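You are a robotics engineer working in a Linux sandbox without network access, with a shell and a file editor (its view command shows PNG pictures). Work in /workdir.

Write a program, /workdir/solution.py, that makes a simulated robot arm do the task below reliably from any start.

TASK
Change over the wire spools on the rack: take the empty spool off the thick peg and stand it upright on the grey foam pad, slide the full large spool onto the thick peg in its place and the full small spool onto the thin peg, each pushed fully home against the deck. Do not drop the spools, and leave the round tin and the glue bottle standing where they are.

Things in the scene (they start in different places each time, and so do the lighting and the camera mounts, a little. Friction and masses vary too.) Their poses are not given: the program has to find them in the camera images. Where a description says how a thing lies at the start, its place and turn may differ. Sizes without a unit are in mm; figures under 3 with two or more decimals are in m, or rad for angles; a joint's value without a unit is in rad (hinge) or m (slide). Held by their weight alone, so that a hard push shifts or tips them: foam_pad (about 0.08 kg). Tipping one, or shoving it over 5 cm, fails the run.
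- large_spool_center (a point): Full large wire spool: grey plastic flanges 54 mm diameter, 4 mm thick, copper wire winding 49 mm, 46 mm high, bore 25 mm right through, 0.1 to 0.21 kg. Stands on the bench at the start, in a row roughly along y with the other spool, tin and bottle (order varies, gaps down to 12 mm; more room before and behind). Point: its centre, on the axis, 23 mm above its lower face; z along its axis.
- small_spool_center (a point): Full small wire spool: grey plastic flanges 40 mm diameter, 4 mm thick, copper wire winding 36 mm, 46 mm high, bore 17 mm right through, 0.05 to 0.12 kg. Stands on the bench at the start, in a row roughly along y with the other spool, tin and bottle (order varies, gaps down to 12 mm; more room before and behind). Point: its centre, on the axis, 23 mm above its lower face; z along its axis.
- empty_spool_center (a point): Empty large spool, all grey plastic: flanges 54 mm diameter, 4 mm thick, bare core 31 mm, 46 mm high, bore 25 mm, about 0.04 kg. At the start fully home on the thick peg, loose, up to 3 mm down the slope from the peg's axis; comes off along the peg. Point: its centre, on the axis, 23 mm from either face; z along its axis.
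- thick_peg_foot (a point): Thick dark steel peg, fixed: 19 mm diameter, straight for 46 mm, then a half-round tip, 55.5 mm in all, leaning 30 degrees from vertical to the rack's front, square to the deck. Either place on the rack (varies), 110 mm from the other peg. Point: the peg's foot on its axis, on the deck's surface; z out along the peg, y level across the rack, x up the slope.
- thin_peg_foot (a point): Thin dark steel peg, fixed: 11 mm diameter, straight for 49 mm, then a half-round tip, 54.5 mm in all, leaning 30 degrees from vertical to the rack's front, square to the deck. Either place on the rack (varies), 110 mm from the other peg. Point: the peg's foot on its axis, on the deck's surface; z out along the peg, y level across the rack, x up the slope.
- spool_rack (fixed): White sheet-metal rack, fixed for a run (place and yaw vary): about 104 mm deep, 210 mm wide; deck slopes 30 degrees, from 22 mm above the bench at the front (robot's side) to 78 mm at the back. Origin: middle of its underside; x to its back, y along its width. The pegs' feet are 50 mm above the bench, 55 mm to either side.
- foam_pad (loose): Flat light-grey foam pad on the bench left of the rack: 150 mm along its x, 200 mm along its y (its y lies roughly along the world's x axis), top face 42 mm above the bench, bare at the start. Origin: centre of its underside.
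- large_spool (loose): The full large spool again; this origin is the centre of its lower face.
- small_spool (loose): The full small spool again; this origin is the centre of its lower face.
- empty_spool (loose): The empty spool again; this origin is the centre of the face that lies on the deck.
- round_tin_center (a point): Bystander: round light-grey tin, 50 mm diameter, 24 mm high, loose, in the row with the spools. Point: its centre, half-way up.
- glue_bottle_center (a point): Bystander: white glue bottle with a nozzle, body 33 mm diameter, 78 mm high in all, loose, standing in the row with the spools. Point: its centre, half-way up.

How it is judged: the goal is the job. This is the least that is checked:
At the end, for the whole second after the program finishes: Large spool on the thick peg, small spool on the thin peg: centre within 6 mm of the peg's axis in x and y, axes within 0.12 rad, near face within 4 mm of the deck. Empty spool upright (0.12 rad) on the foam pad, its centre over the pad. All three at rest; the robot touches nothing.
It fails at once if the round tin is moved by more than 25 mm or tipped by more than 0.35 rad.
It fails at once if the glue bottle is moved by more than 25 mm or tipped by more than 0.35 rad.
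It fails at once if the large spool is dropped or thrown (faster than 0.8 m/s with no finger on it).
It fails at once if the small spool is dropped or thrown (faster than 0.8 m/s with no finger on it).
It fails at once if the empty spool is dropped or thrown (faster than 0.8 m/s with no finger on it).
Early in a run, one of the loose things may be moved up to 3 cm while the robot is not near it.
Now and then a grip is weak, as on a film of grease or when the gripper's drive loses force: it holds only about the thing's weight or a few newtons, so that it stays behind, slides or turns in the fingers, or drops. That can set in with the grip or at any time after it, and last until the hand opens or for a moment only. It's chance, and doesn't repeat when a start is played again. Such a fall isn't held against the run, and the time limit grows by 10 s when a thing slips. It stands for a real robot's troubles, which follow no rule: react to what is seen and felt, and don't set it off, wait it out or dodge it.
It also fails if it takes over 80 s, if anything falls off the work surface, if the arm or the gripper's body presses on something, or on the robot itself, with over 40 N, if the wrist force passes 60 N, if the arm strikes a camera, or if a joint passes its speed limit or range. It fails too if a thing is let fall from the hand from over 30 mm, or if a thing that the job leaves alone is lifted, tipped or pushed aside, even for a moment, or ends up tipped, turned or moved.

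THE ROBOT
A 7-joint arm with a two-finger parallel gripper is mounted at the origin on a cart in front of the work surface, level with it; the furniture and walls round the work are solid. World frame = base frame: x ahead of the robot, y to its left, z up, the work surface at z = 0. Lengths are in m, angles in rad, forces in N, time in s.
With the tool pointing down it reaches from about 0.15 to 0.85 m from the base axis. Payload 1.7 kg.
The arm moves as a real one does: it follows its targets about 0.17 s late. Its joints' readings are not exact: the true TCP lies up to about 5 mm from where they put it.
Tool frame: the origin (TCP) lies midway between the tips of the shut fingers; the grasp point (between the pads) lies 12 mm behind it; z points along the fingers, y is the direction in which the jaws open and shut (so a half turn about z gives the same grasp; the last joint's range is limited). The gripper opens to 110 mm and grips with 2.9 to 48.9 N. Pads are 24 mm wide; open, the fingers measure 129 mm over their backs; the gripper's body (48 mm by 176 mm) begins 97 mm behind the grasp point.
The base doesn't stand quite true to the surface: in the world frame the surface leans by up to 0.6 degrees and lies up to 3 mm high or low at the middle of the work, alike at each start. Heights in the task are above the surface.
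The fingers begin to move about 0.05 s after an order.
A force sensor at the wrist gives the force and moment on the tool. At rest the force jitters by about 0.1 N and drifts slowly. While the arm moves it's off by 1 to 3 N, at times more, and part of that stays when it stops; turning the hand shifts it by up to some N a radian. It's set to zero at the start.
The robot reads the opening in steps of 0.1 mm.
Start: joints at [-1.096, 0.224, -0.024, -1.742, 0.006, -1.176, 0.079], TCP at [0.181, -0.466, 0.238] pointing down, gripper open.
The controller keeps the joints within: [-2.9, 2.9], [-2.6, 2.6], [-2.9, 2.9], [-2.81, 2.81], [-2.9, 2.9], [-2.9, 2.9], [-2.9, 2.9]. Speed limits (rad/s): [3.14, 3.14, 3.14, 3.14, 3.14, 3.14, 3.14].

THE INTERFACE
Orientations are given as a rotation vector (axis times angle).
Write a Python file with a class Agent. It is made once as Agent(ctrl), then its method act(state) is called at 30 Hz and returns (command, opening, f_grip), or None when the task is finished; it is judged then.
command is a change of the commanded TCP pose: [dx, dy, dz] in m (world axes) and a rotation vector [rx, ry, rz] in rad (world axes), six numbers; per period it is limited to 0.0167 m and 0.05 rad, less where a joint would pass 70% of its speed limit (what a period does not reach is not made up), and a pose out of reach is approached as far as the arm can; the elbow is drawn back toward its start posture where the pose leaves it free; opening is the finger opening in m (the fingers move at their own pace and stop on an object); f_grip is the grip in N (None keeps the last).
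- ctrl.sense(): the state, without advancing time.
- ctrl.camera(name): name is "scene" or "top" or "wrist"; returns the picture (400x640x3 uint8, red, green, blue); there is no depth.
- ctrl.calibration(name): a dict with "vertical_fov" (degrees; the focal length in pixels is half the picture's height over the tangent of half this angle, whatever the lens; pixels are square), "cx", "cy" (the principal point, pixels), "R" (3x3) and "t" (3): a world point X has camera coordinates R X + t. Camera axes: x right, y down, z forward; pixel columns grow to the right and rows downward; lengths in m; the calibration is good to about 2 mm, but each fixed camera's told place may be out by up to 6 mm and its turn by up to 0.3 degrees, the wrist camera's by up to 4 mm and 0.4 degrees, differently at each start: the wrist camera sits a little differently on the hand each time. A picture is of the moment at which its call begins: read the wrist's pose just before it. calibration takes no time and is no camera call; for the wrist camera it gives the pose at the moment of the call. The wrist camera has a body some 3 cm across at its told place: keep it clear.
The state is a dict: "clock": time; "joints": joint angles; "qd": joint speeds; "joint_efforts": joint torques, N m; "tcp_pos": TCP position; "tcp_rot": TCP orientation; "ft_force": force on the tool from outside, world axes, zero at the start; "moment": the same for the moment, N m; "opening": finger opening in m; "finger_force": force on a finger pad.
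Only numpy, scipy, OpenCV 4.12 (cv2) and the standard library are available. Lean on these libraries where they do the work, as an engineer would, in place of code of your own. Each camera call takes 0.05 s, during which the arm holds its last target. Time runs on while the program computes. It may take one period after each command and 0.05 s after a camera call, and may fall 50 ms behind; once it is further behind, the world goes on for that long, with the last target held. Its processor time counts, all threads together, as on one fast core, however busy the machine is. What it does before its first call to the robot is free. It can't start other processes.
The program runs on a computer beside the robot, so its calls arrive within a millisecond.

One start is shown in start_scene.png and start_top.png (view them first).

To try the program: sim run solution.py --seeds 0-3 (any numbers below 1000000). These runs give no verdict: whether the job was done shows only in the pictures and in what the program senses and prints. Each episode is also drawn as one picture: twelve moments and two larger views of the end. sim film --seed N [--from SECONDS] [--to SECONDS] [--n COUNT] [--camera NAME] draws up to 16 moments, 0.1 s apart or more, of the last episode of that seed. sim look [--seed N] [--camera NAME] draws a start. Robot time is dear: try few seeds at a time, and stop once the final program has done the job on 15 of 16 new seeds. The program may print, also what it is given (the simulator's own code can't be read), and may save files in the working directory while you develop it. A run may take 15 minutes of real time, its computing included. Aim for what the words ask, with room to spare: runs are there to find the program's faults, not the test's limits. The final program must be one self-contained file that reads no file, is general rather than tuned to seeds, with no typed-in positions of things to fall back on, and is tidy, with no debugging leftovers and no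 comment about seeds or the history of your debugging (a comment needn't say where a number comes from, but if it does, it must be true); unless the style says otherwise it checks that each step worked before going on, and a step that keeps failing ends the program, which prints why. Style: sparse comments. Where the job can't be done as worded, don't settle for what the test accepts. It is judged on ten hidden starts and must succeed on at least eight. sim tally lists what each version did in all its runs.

View /workdir/start_scene.png

View /workdir/start_top.png

```bash
cd /workdir; ls -la; sim --help; nproc; python3 -V
```

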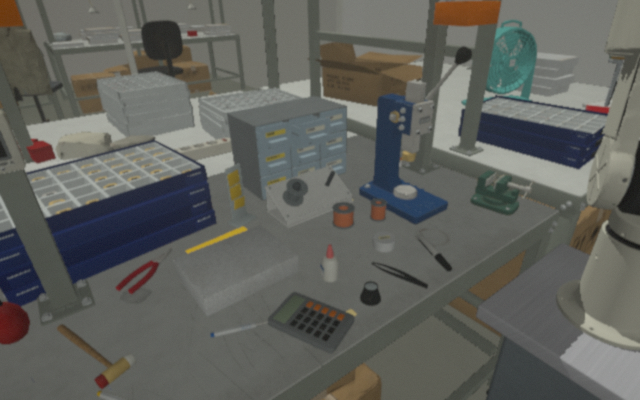

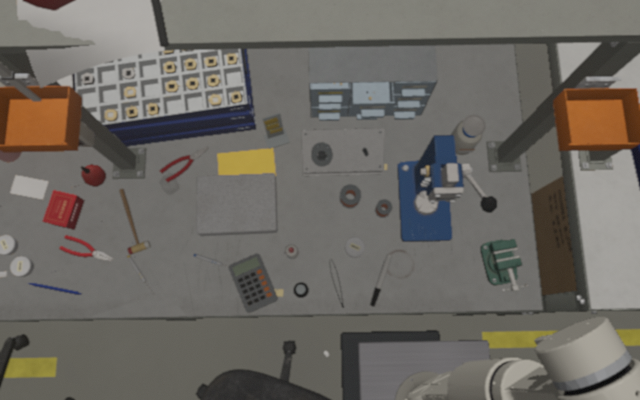

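```text
total 648
drwxr-xr-x  3 agent agent   4096 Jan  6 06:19 .
drwxr-xr-x 23 root  root    4096 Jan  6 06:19 ..
drwxr-xr-x  2 agent agent   4096 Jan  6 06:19 pics
-rw-r--r--  1 agent agent 349001 Jan  1  1970 start_scene.png
-rw-r--r--  1 agent agent 296746 Jan  1  1970 start_top.png
usage: sim [-h] {run,look,film,tally} ...

positional arguments:
  {run,look,film,tally}

options:
  -h, --help            show this help message and exit
4
Python 3.13.15
```

```bash
cd /workdir; for c in run look film tally; do sim $c --help; done; ls pics; for s in 0 1 2 3 4 5; do sim look --seed $s --camera top; done; sim look --seed 0 --camera wrist; python3 -c "import cv2,scipy,numpy;print(cv2.__version__,scipy.__version__,numpy.__version__)"; python3 -c "import matplotlib"
```

```text
usage: sim run [-h] [--seeds SEEDS] [--film] program

positional arguments:
  program

options:
  -h, --help     show this help message and exit
  --seeds SEEDS
  --film
usage: sim look [-h] [--seed SEED] [--camera CAMERA]

options:
  -h, --help       show this help message and exit
  --seed SEED
  --camera CAMERA
usage: sim film [-h] [--seed SEED] [--from START] [--to STOP] [--n N]
                [--camera CAMERA]

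options:
  -h, --help       show this help message and exit
  --seed SEED
  --from START
  --to STOP
  --n N
  --camera CAMERA
usage: sim tally [-h] [program]

positional arguments:
  program

options:
  -h, --help  show this help message and exit
picture: /workdir/pics/look_1.png
picture: /workdir/pics/look_2.png
picture: /workdir/pics/look_3.png
picture: /workdir/pics/look_4.png
picture: /workdir/pics/look_5.png
picture: /workdir/pics/look_6.png
picture: /workdir/pics/look_7.png
4.12.0 1.16.1 2.3.5
Traceback (most recent call last):
  File "<string>", line 1, in <module>
    import matplotlib
ModuleNotFoundError: No module named 'matplotlib'
```

```bash
cd /workdir; python3 -c "
import cv2,numpy as np
ims=[cv2.imread(f'pics/look_{i}.png') for i in range(1,8)]
print([i.shape for i in ims])
cv2.imwrite('m.png',np.vstack([np.hstack([cv2.resize(i[60:330,150:550],None,fx=2,fy=2,interpolation=cv2.INTER_CUBIC) for i in ims[k:k+2]]) for k in (0,2,4)]))"
```

View /workdir/m.png

View /workdir/pics/look_7.png

```text
[(400, 640, 3), (400, 640, 3), (400, 640, 3), (400, 640, 3), (400, 640, 3), (400, 640, 3), (400, 640, 3)]
```

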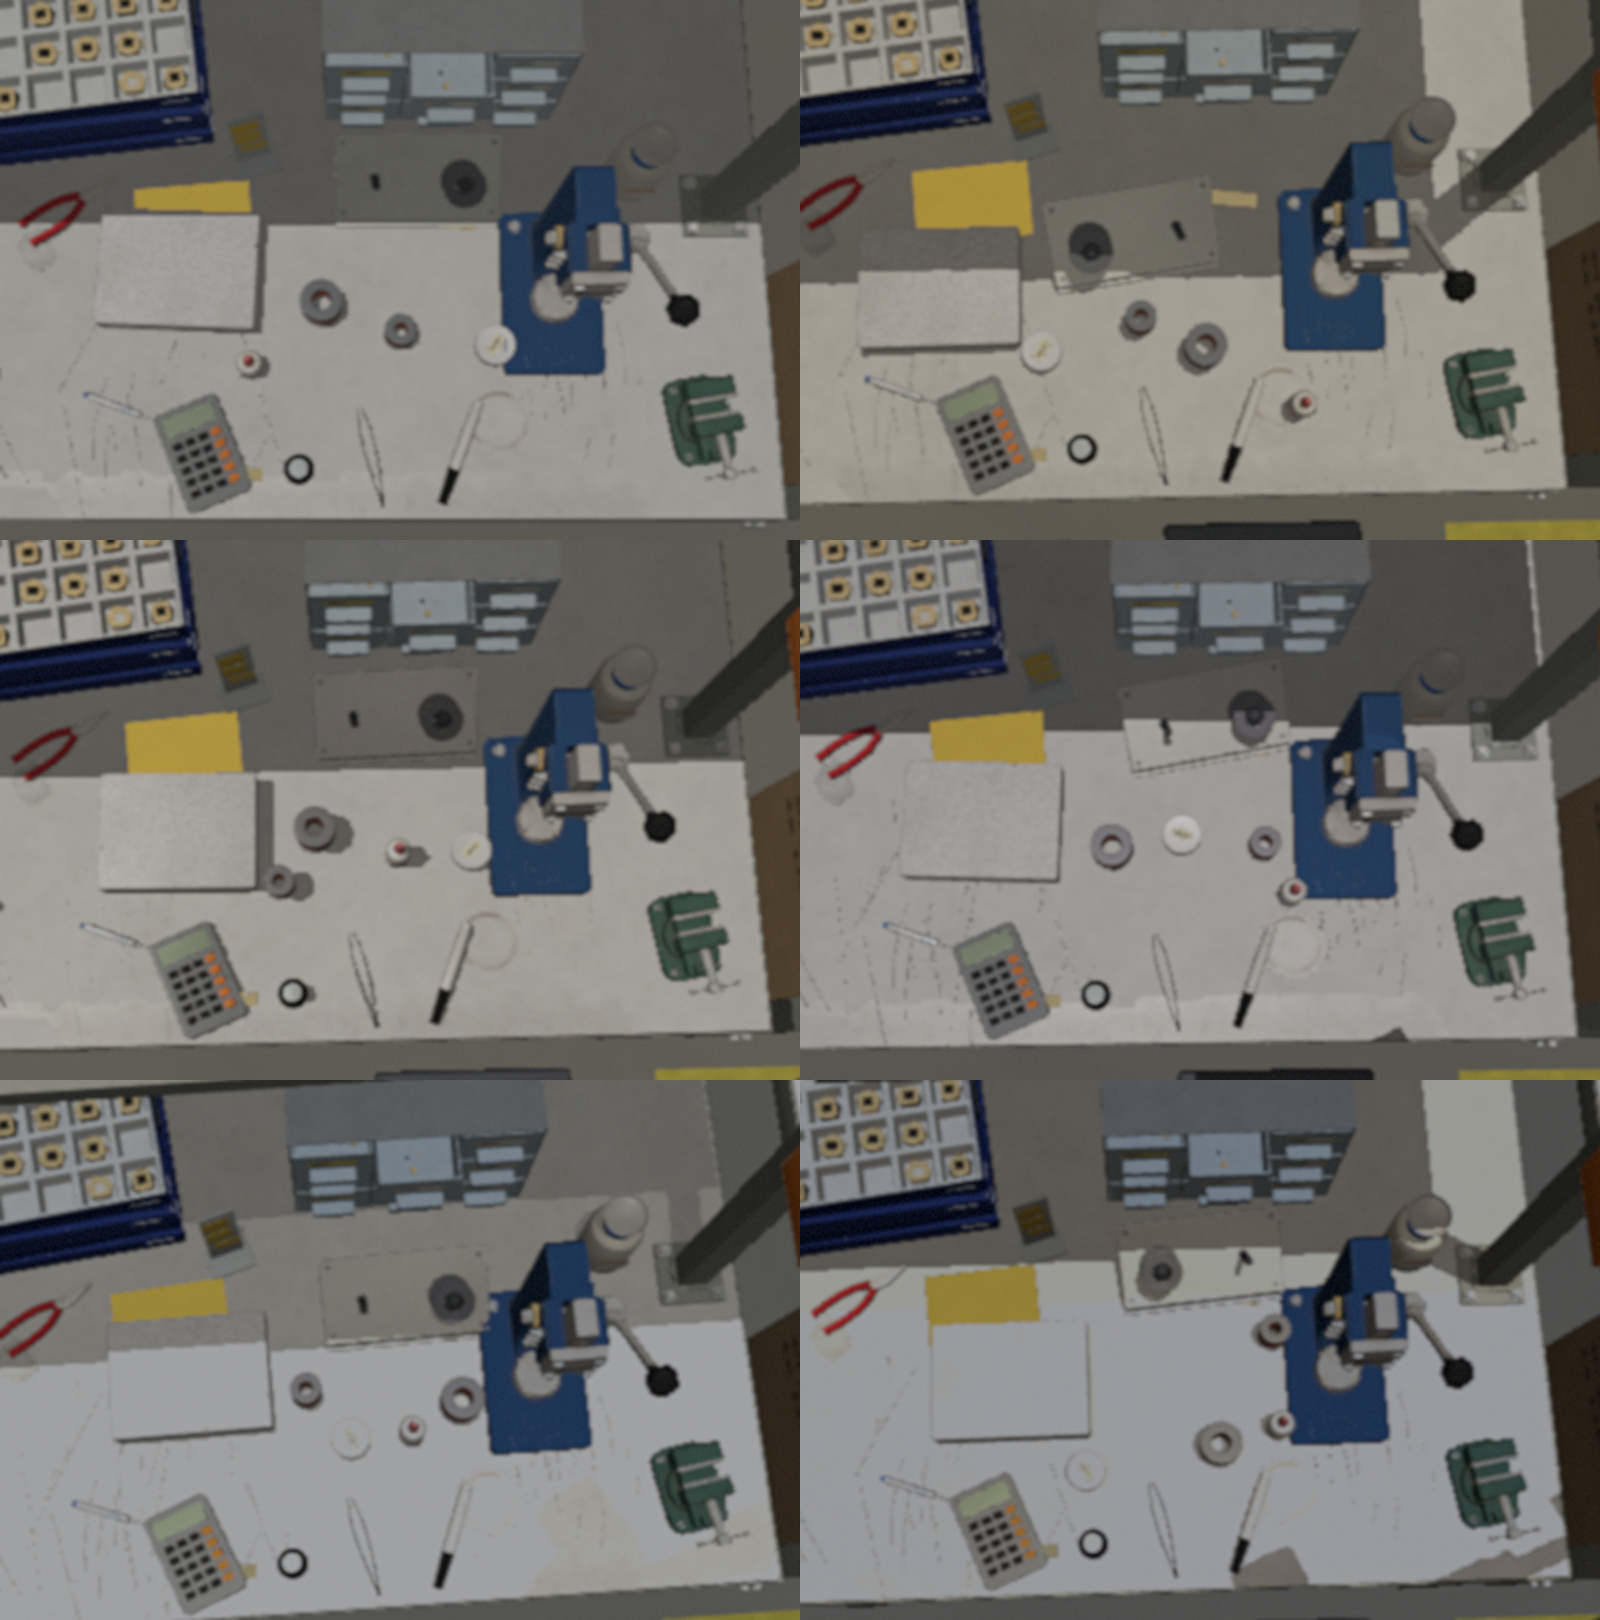

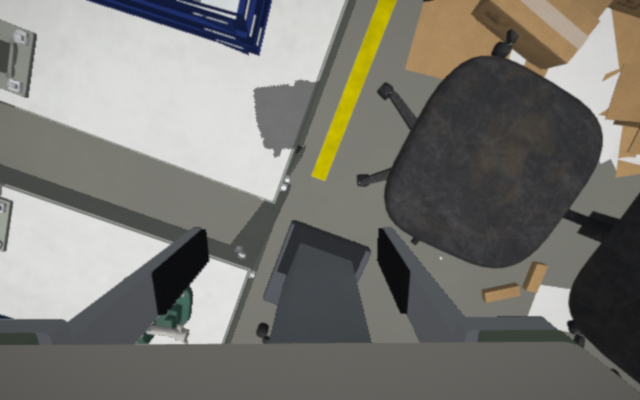

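```bash
cd /workdir; mkdir -p d; cat > probe0.py <<'E'
import numpy as np, pickle, time
np.set_printoptions(precision=4,suppress=True)
class Agent:
    def __init__(s,c):
        s.c=c
    def act(s,st):
        print(st)
        o={}
        for n in ('scene','top','wrist'):
            k=s.c.calibration(n); print(n,k, -np.array(k['R']).T@np.array(k['t']))
            o[n]=(s.c.camera(n),k)
        o['st']=st
        pickle.dump(o,open('/workdir/d/p0_%d.pkl'%(time.time()*1000),'wb'))
        return None
E
sim run probe0.py --seeds 0-1; ls d pics
```

```text
seed 0: ran (1.45 s)
  peaks (forces smoothed over 0.04 s; joint_speed as a share of its limit): {'wrist_N': 0.02, 'joint_speed': 0.0}
  printed:
    {'clock': 0.0, 'joints': array([-1.0963,  0.2236, -0.0239, -1.743 ,  0.0058, -1.1758,  0.0792]), 'qd': array([-0.0006, -0.0004, -0.0002, -0.0004,  0.0003,  0.0012,  0.0003]), 'joint_efforts': array([  0.0088, -21.174 ,  -0.6737,  10.4564,  -0.4702,   0.0371,
             0.0515]), 'tcp_pos': array([ 0.1806, -0.4659,  0.2382]), 'tcp_rot': array([-2.5916,  1.7749,  0.0009]), 'ft_force': array([0., 0., 0.]), 'moment': array([-0.004 , -0.0026, -0.0061]), 'finger_force': 0.0, 'opening': 0.11032}
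    scene {'vertical_fov': 54.780597870098866, 'cx': 322.69219226978873, 'cy': 202.06346506470163, 'R': array([[-0.6415, -0.7669, -0.0209],
           [-0.3831,  0.3438, -0.8573],
           [ 0.6646, -0.5419, -0.5143]]), 't': array([0.4681, 0.1588, 0.6879])} [-0.0961  0.6772  0.4997]
    top {'vertical_fov': 40.80734507099415, 'cx': 317.8096531149008, 'cy': 205.43174981331234, 'R': array([[-0.0044, -1.    ,  0.0033],
           [-0.9784,  0.0036, -0.2067],
           [ 0.2067, -0.0041, -0.9784]]), 't': array([0.2554, 0.4979, 1.2823])} [0.2233 0.2588 1.3567]
    wrist {'vertical_fov': 69.21600228729154, 'cx': 319.59489640104675, 'cy': 199.44750947219012, 'R': array([[-0.9322, -0.362 ,  0.0002],
           [-0.351 ,  0.9042,  0.2435],
           [-0.0884,  0.2269, -0.9699]]), 't': array([-0.019 ,  0.4526,  0.544 ])} [ 0.1892 -0.5396  0.4174]
seed 1: ran (1.45 s)
  peaks (forces smoothed over 0.04 s; joint_speed as a share of its limit): {'wrist_N': 0.02, 'joint_speed': 0.0}
  printed:
    {'clock': 0.0, 'joints': array([-1.0963,  0.2236, -0.0239, -1.743 ,  0.0058, -1.1758,  0.0792]), 'qd': array([-0.0005, -0.0002,  0.001 ,  0.0002,  0.0004,  0.0007,  0.0005]), 'joint_efforts': array([  0.0163, -21.1182,  -0.6469,  10.5229,  -0.4204,   0.0585,
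             0.0506]), 'tcp_pos': array([ 0.1806, -0.4659,  0.2382]), 'tcp_rot': array([-2.5916,  1.7749,  0.0009]), 'ft_force': array([0., 0., 0.]), 'moment': array([ 0.006 , -0.0137,  0.004 ]), 'finger_force': 0.0, 'opening': 0.11032}
    scene {'vertical_fov': 54.780597870098866, 'cx': 322.69219226978873, 'cy': 202.06346506470163, 'R': array([[-0.6045, -0.7966, -0.0019],
           [-0.4093,  0.3127, -0.8571],
           [ 0.6834, -0.5173, -0.5151]]), 't': array([0.5068, 0.1803, 0.6732])} [-0.0799  0.6956  0.5023]
    top {'vertical_fov': 40.80734507099415, 'cx': 317.8096531149008, 'cy': 205.43174981331234, 'R': array([[-0.019 , -0.9998,  0.0055],
           [-0.983 ,  0.0177, -0.1828],
           [ 0.1827, -0.0089, -0.9831]]), 't': array([0.2449, 0.462 , 1.2909])} [0.2231 0.2481 1.3522]
    wrist {'vertical_fov': 69.21600228729154, 'cx': 319.59489640104675, 'cy': 199.44750947219012, 'R': array([[-0.9322, -0.362 ,  0.0002],
           [-0.351 ,  0.9042,  0.2435],
           [-0.0884,  0.2269, -0.9699]]), 't': array([-0.019 ,  0.4526,  0.544 ])} [ 0.1892 -0.5396  0.4174]
2 run
d:
p0_1799216447254.pkl
p0_1799216447450.pkl

pics:
look_1.png
look_2.png
look_3.png
look_4.png
look_5.png
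look_6.png
look_7.png
```

```bash
cd /workdir; cat > v.py <<'E'
import numpy as np,pickle,glob,cv2
from scipy.spatial.transform import Rotation as Ro
np.set_printoptions(precision=4,suppress=True)
def K(k): return 200/np.tan(np.radians(k['vertical_fov']/2))
def proj(k,X):
    p=np.asarray(X)@k['R'].T+k['t']; return p[...,:2]/p[...,2:]*K(k)+[k['cx'],k['cy']]
def ray(k,uv):
    return -k['R'].T@k['t'], k['R'].T@np.array([(uv[0]-k['cx'])/K(k),(uv[1]-k['cy'])/K(k),1])
def plane(k,uv,z):
    o,d=ray(k,uv); return o+d*(z-o[2])/d[2]
def tri(l):
    A=0;b=0
    for k,uv in l:
        o,d=ray(k,uv);d/=np.linalg.norm(d);P=np.eye(3)-np.outer(d,d);A=A+P;b=b+P@o
    return np.linalg.solve(A,b)
E
python3 -c "
from v import *
o=pickle.load(open(sorted(glob.glob('d/p0*'))[0],'rb'))
st=o['st'];R=Ro.from_rotvec(st['tcp_rot']).as_matrix();k=o['wrist'][1]
print(R);print(R.T@(-k['R'].T@k['t']-st['tcp_pos']));print(k['R']@R)
out=[]
for n in ('top','scene'):
  im,k=o[n];S=3;im=cv2.resize(im[...,::-1],None,fx=S,fy=S,interpolation=cv2.INTER_CUBIC)
  for x in np.arange(.2,.91,.1):
    for y in np.arange(-.4,.71,.1):
      u=(proj(k,[x,y,0])+.5)*S;cv2.circle(im,tuple(u.astype(int).tolist()),2,(0,0,255),-1);cv2.putText(im,'%.1f,%.1f'%(x,y),tuple(u.astype(int).tolist()),0,.4,(0,0,255))
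  cv2.imwrite(n+'.png',im)
"
```

View /workdir/top.png

View /workdir/scene.png

```text
[[ 0.3614 -0.9324 -0.0002]
 [-0.9324 -0.3614  0.0007]
 [-0.0007 -0.     -1.    ]]
[ 0.0717  0.0186 -0.1792]
[[ 0.0006  1.     -0.0003]
 [-0.9701  0.0005 -0.2428]
 [-0.2428  0.0004  0.9701]]
```

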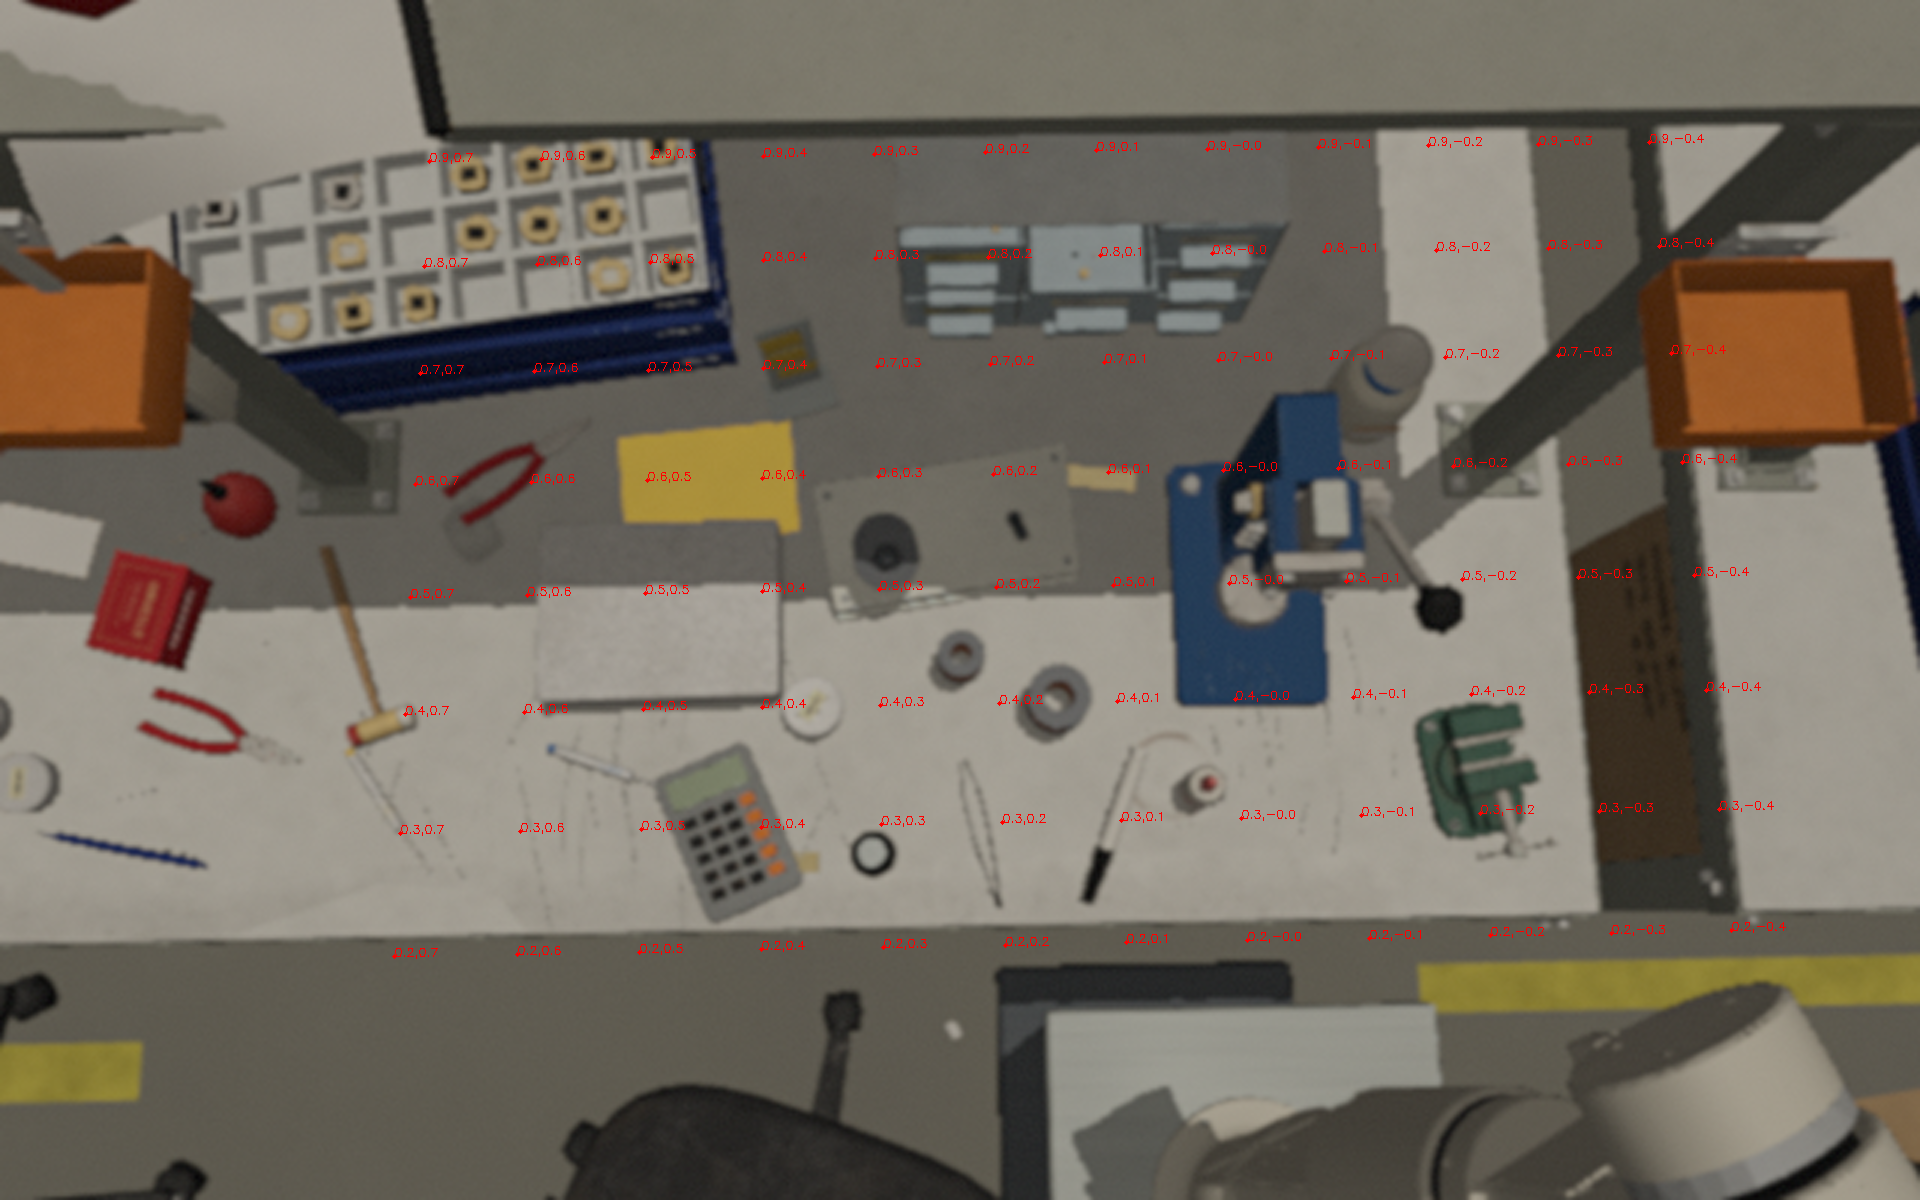

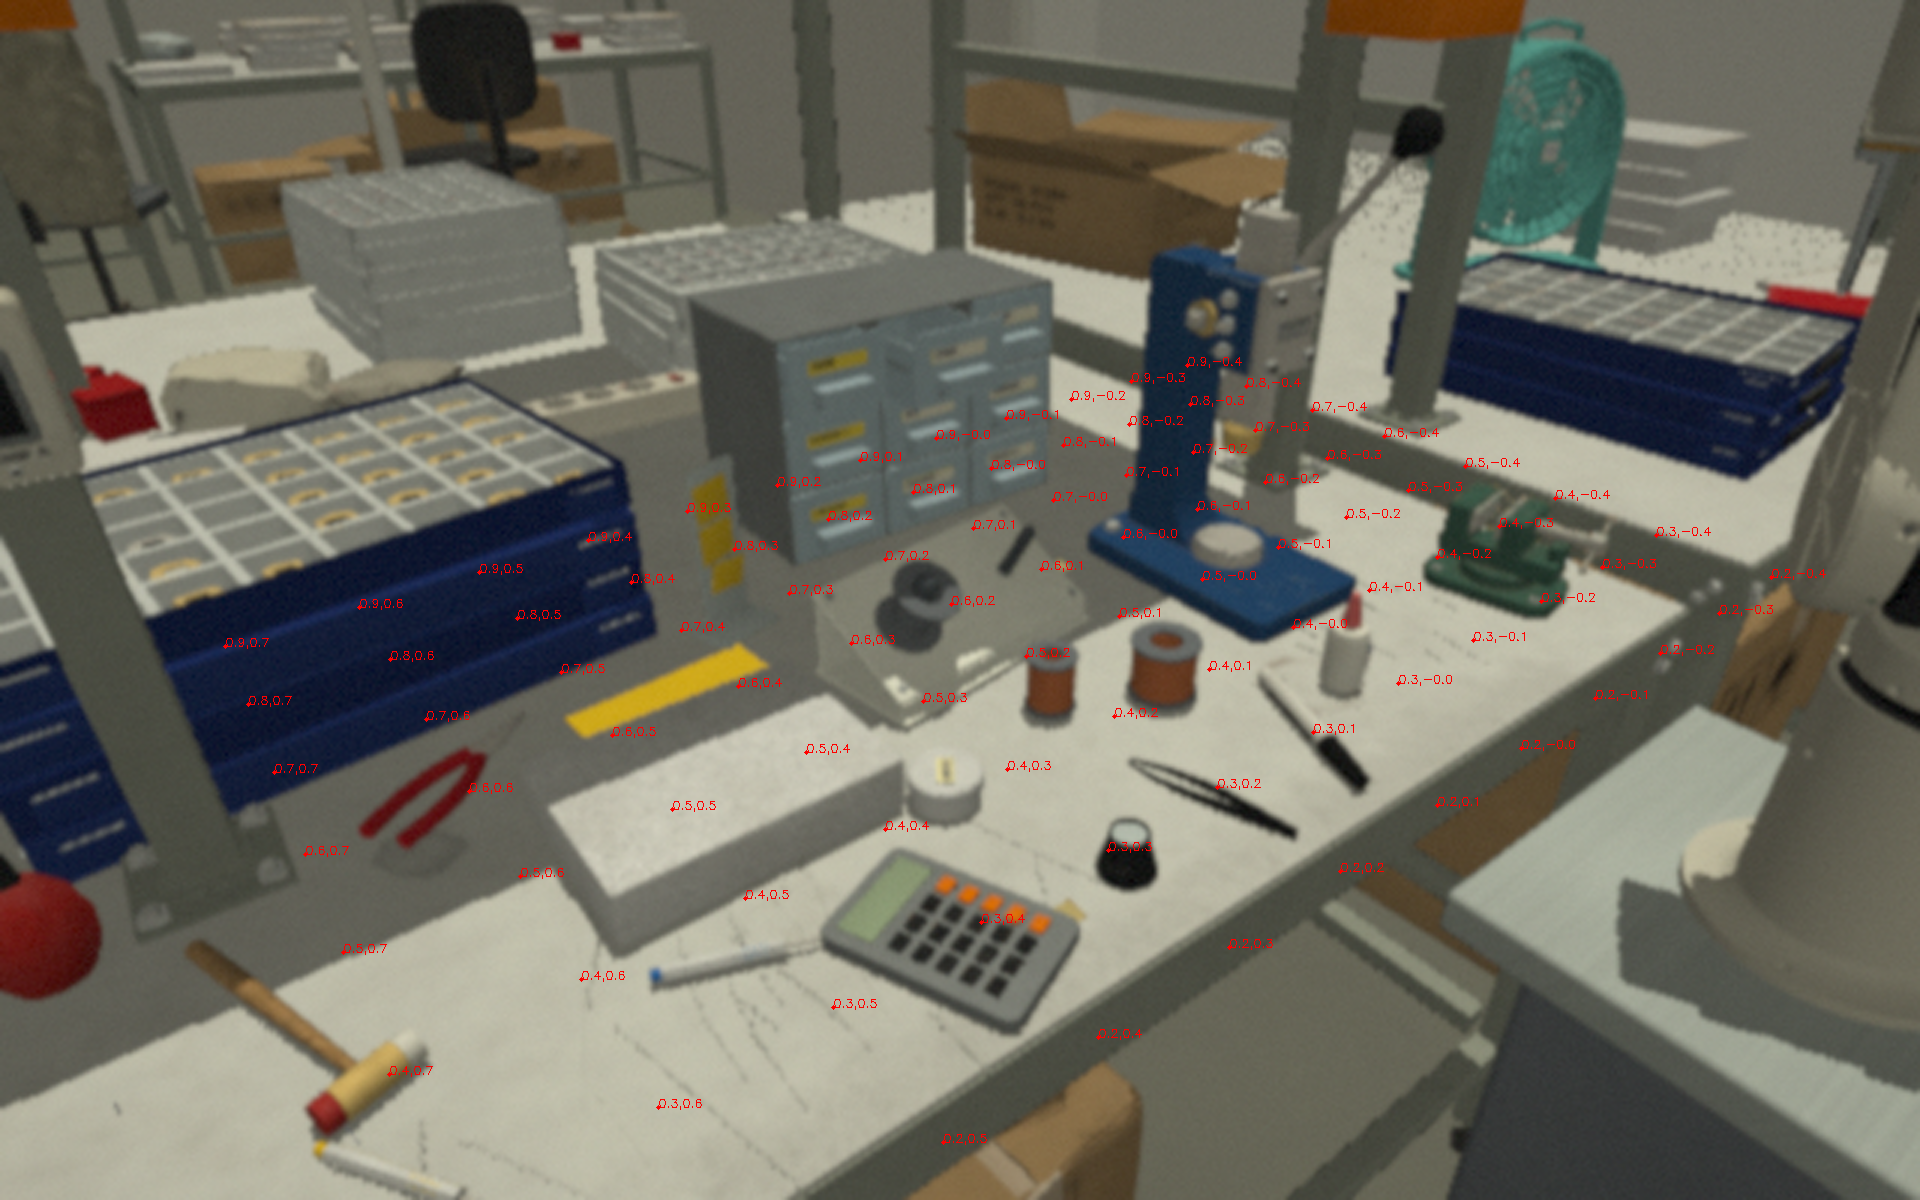

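```bash
cd /workdir; python3 -c "
from v import *
o=pickle.load(open(sorted(glob.glob('d/p0*'))[1],'rb'))
kt=o['top'][1];ks=o['scene'][1]
f=lambda u:np.array(u)/3-.5
for n,a,b in [('knob',(1440,608),(1420,130)),('side knob',(1243,497),(1200,316)),('head front left top',(1275,552),(1262,285)),('thin tip',(1021,535),(1029,531)),('empty',(886,556),(926,588)),('large',(1058,697),(1166,640)),('nozzle',(1209,783),(1355,596)),('loupe',(873,853),(1129,833)),('base corner',(1177,703),(1262,617))]: print(n,tri([(kt,f(a)),(ks,f(b))]))
"
cat > probe1.py <<'E'
import numpy as np, pickle, time
from scipy.spatial.transform import Rotation as Ro
def tool(yaw=0,tilt=0):
    return Ro.from_euler('z',yaw)*Ro.from_euler('y',-tilt)*Ro.from_matrix(np.array([[0,1,0],[1,0,0],[0,0,-1.]]))
class Agent:
    def __init__(s,c):
        s.c=c;s.g=s.run();s.op=.11;s.log=[];s.pics=[]
    def act(s,st):
        s.st=st;s.log.append((st,getattr(s,'p',None)))
        try: return next(s.g)
        except StopIteration:
            pickle.dump((s.pics,s.log),open('/workdir/d/p1_%d.pkl'%(time.time()*1000),'wb'));return None
    def move(s,p,R,T):
        p0,R0=s.p,s.R;w=(R*R0.inv()).as_rotvec();n=int(T*30)
        for i in range(1,n+1):
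            u=i/n;u=u*u*(3-2*u)
            q=p0+(np.array(p)-p0)*u;Q=Ro.from_rotvec(w*u)*R0
            c=np.r_[q-s.p,(Q*s.R.inv()).as_rotvec()];s.p,s.R=q,Q
            yield c,s.op,20
    def wait(s,T):
        for i in range(int(T*30)): yield np.zeros(6),s.op,20
    def snap(s,n):
        st=s.c.sense();k=s.c.calibration(n);s.pics.append((n,s.c.camera(n),k,st))
        if n=='wrist':print(np.round(st['tcp_pos']-s.p,4),np.round(st['joints'],2),np.round(st['ft_force'],2))
    def run(s):
        s.p=s.st['tcp_pos'];s.R=Ro.from_rotvec(s.st['tcp_rot'])
        s.snap('top');s.snap('scene')
        yield from s.move([.28,-.1,.24],tool(-1.3),1.6)
        yield from s.move([.36,.18,.2],tool(),1.6)
        yield from s.wait(.4);s.snap('wrist');s.snap('scene');s.snap('top')
        yield from s.move([.46,.18,.2],tool(0,.52),1.)
        yield from s.wait(.4);s.snap('wrist');s.snap('scene')
        yield from s.move([.50,.2,.14],tool(0,.52),.7)
        yield from s.wait(.4);s.snap('wrist')
        yield from s.move([.45,.45,.17],tool(),1.2)
        yield from s.wait(.4);s.snap('wrist');s.snap('scene')
        s.op=0
        yield from s.move([.4,.2,.12],tool(),1.2)
        yield from s.wait(.4);s.snap('wrist');s.snap('scene')
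E
sim run probe1.py --seeds 0-1
```

```text
knob [ 0.3962 -0.0729  0.3682]
side knob [0.5053 0.0165 0.2379]
head front left top [0.4581 0.004  0.2673]
thin tip [0.5219 0.1699 0.0988]
empty [0.5097 0.2777 0.0945]
large [0.3981 0.1439 0.0467]
nozzle [0.3213 0.0306 0.0728]
loupe [0.2785 0.299  0.0315]
base corner [0.391  0.0445 0.0299]
seed 0: ran (11.2 s)
  peaks (forces smoothed over 0.04 s; joint_speed as a share of its limit): {'wrist_N': 0.98, 'joint_speed': 0.33}
  printed:
    [-0.0001 -0.0008  0.0004] [ 0.24  0.02  0.34 -2.08 -0.01 -1.05 -0.99] [-0.67 -0.67 -0.19]
    [-0.     -0.0003  0.0004] [ 0.45 -0.02  0.2  -2.3  -0.63 -0.52 -0.43] [-0.58 -1.41 -0.04]
    [ 0.0002 -0.0002  0.0009] [ 0.57  0.19  0.03 -2.26 -0.89 -0.38 -0.18] [-0.33 -0.65 -0.12]
    [ 0.0001 -0.0008  0.0005] [ 0.65  0.5   0.29 -1.52 -0.15 -1.14 -0.6 ] [-0.05 -0.49  0.16]
    [ 0.0005 -0.      0.0006] [ 0.52  0.25  0.05 -2.03 -0.01 -0.86 -1.  ] [-0.42 -0.85 -0.09]
seed 1: ran (11.2 s)
  peaks (forces smoothed over 0.04 s; joint_speed as a share of its limit): {'wrist_N': 0.98, 'joint_speed': 0.33}
  printed:
    [-0.0001 -0.0008  0.0004] [ 0.24  0.02  0.34 -2.08 -0.01 -1.05 -0.99] [-0.01  0.71 -0.36]
    [-0.     -0.0003  0.0004] [ 0.45 -0.02  0.2  -2.3  -0.63 -0.52 -0.43] [-0.4   1.02 -0.28]
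    [ 0.0002 -0.0002  0.0009] [ 0.57  0.19  0.03 -2.26 -0.89 -0.38 -0.18] [-0.58  0.7  -0.13]
    [ 0.0001 -0.0008  0.0005] [ 0.65  0.5   0.29 -1.52 -0.15 -1.14 -0.6 ] [-0.18  0.51  0.31]
    [ 0.0005 -0.      0.0006] [ 0.52  0.25  0.05 -2.03 -0.01 -0.86 -1.  ] [-0.33  0.71  0.5 ]
seed 0 drawn, picture: /workdir/pics/film_4_0.png
seed 1 drawn, picture: /workdir/pics/film_4_1.png
2 run
```

```bash
cd /workdir; python3 -c "
from v import *
L=[pickle.load(open(f,'rb'))[0] for f in sorted(glob.glob('d/p1*'))]
cv2.imwrite('m.png',np.vstack([np.hstack([p[1][...,::-1] for p in r]) for r in zip(*[[p for p in l if p[0]=='wrist'] for l in L])]))
cv2.imwrite('m2.png',np.vstack([np.hstack([p[1][...,::-1] for p in r]) for r in zip(*[[p for p in l[2:] if p[0]!='wrist'] for l in L])]))
"
```

View /workdir/m.png

View /workdir/m2.png

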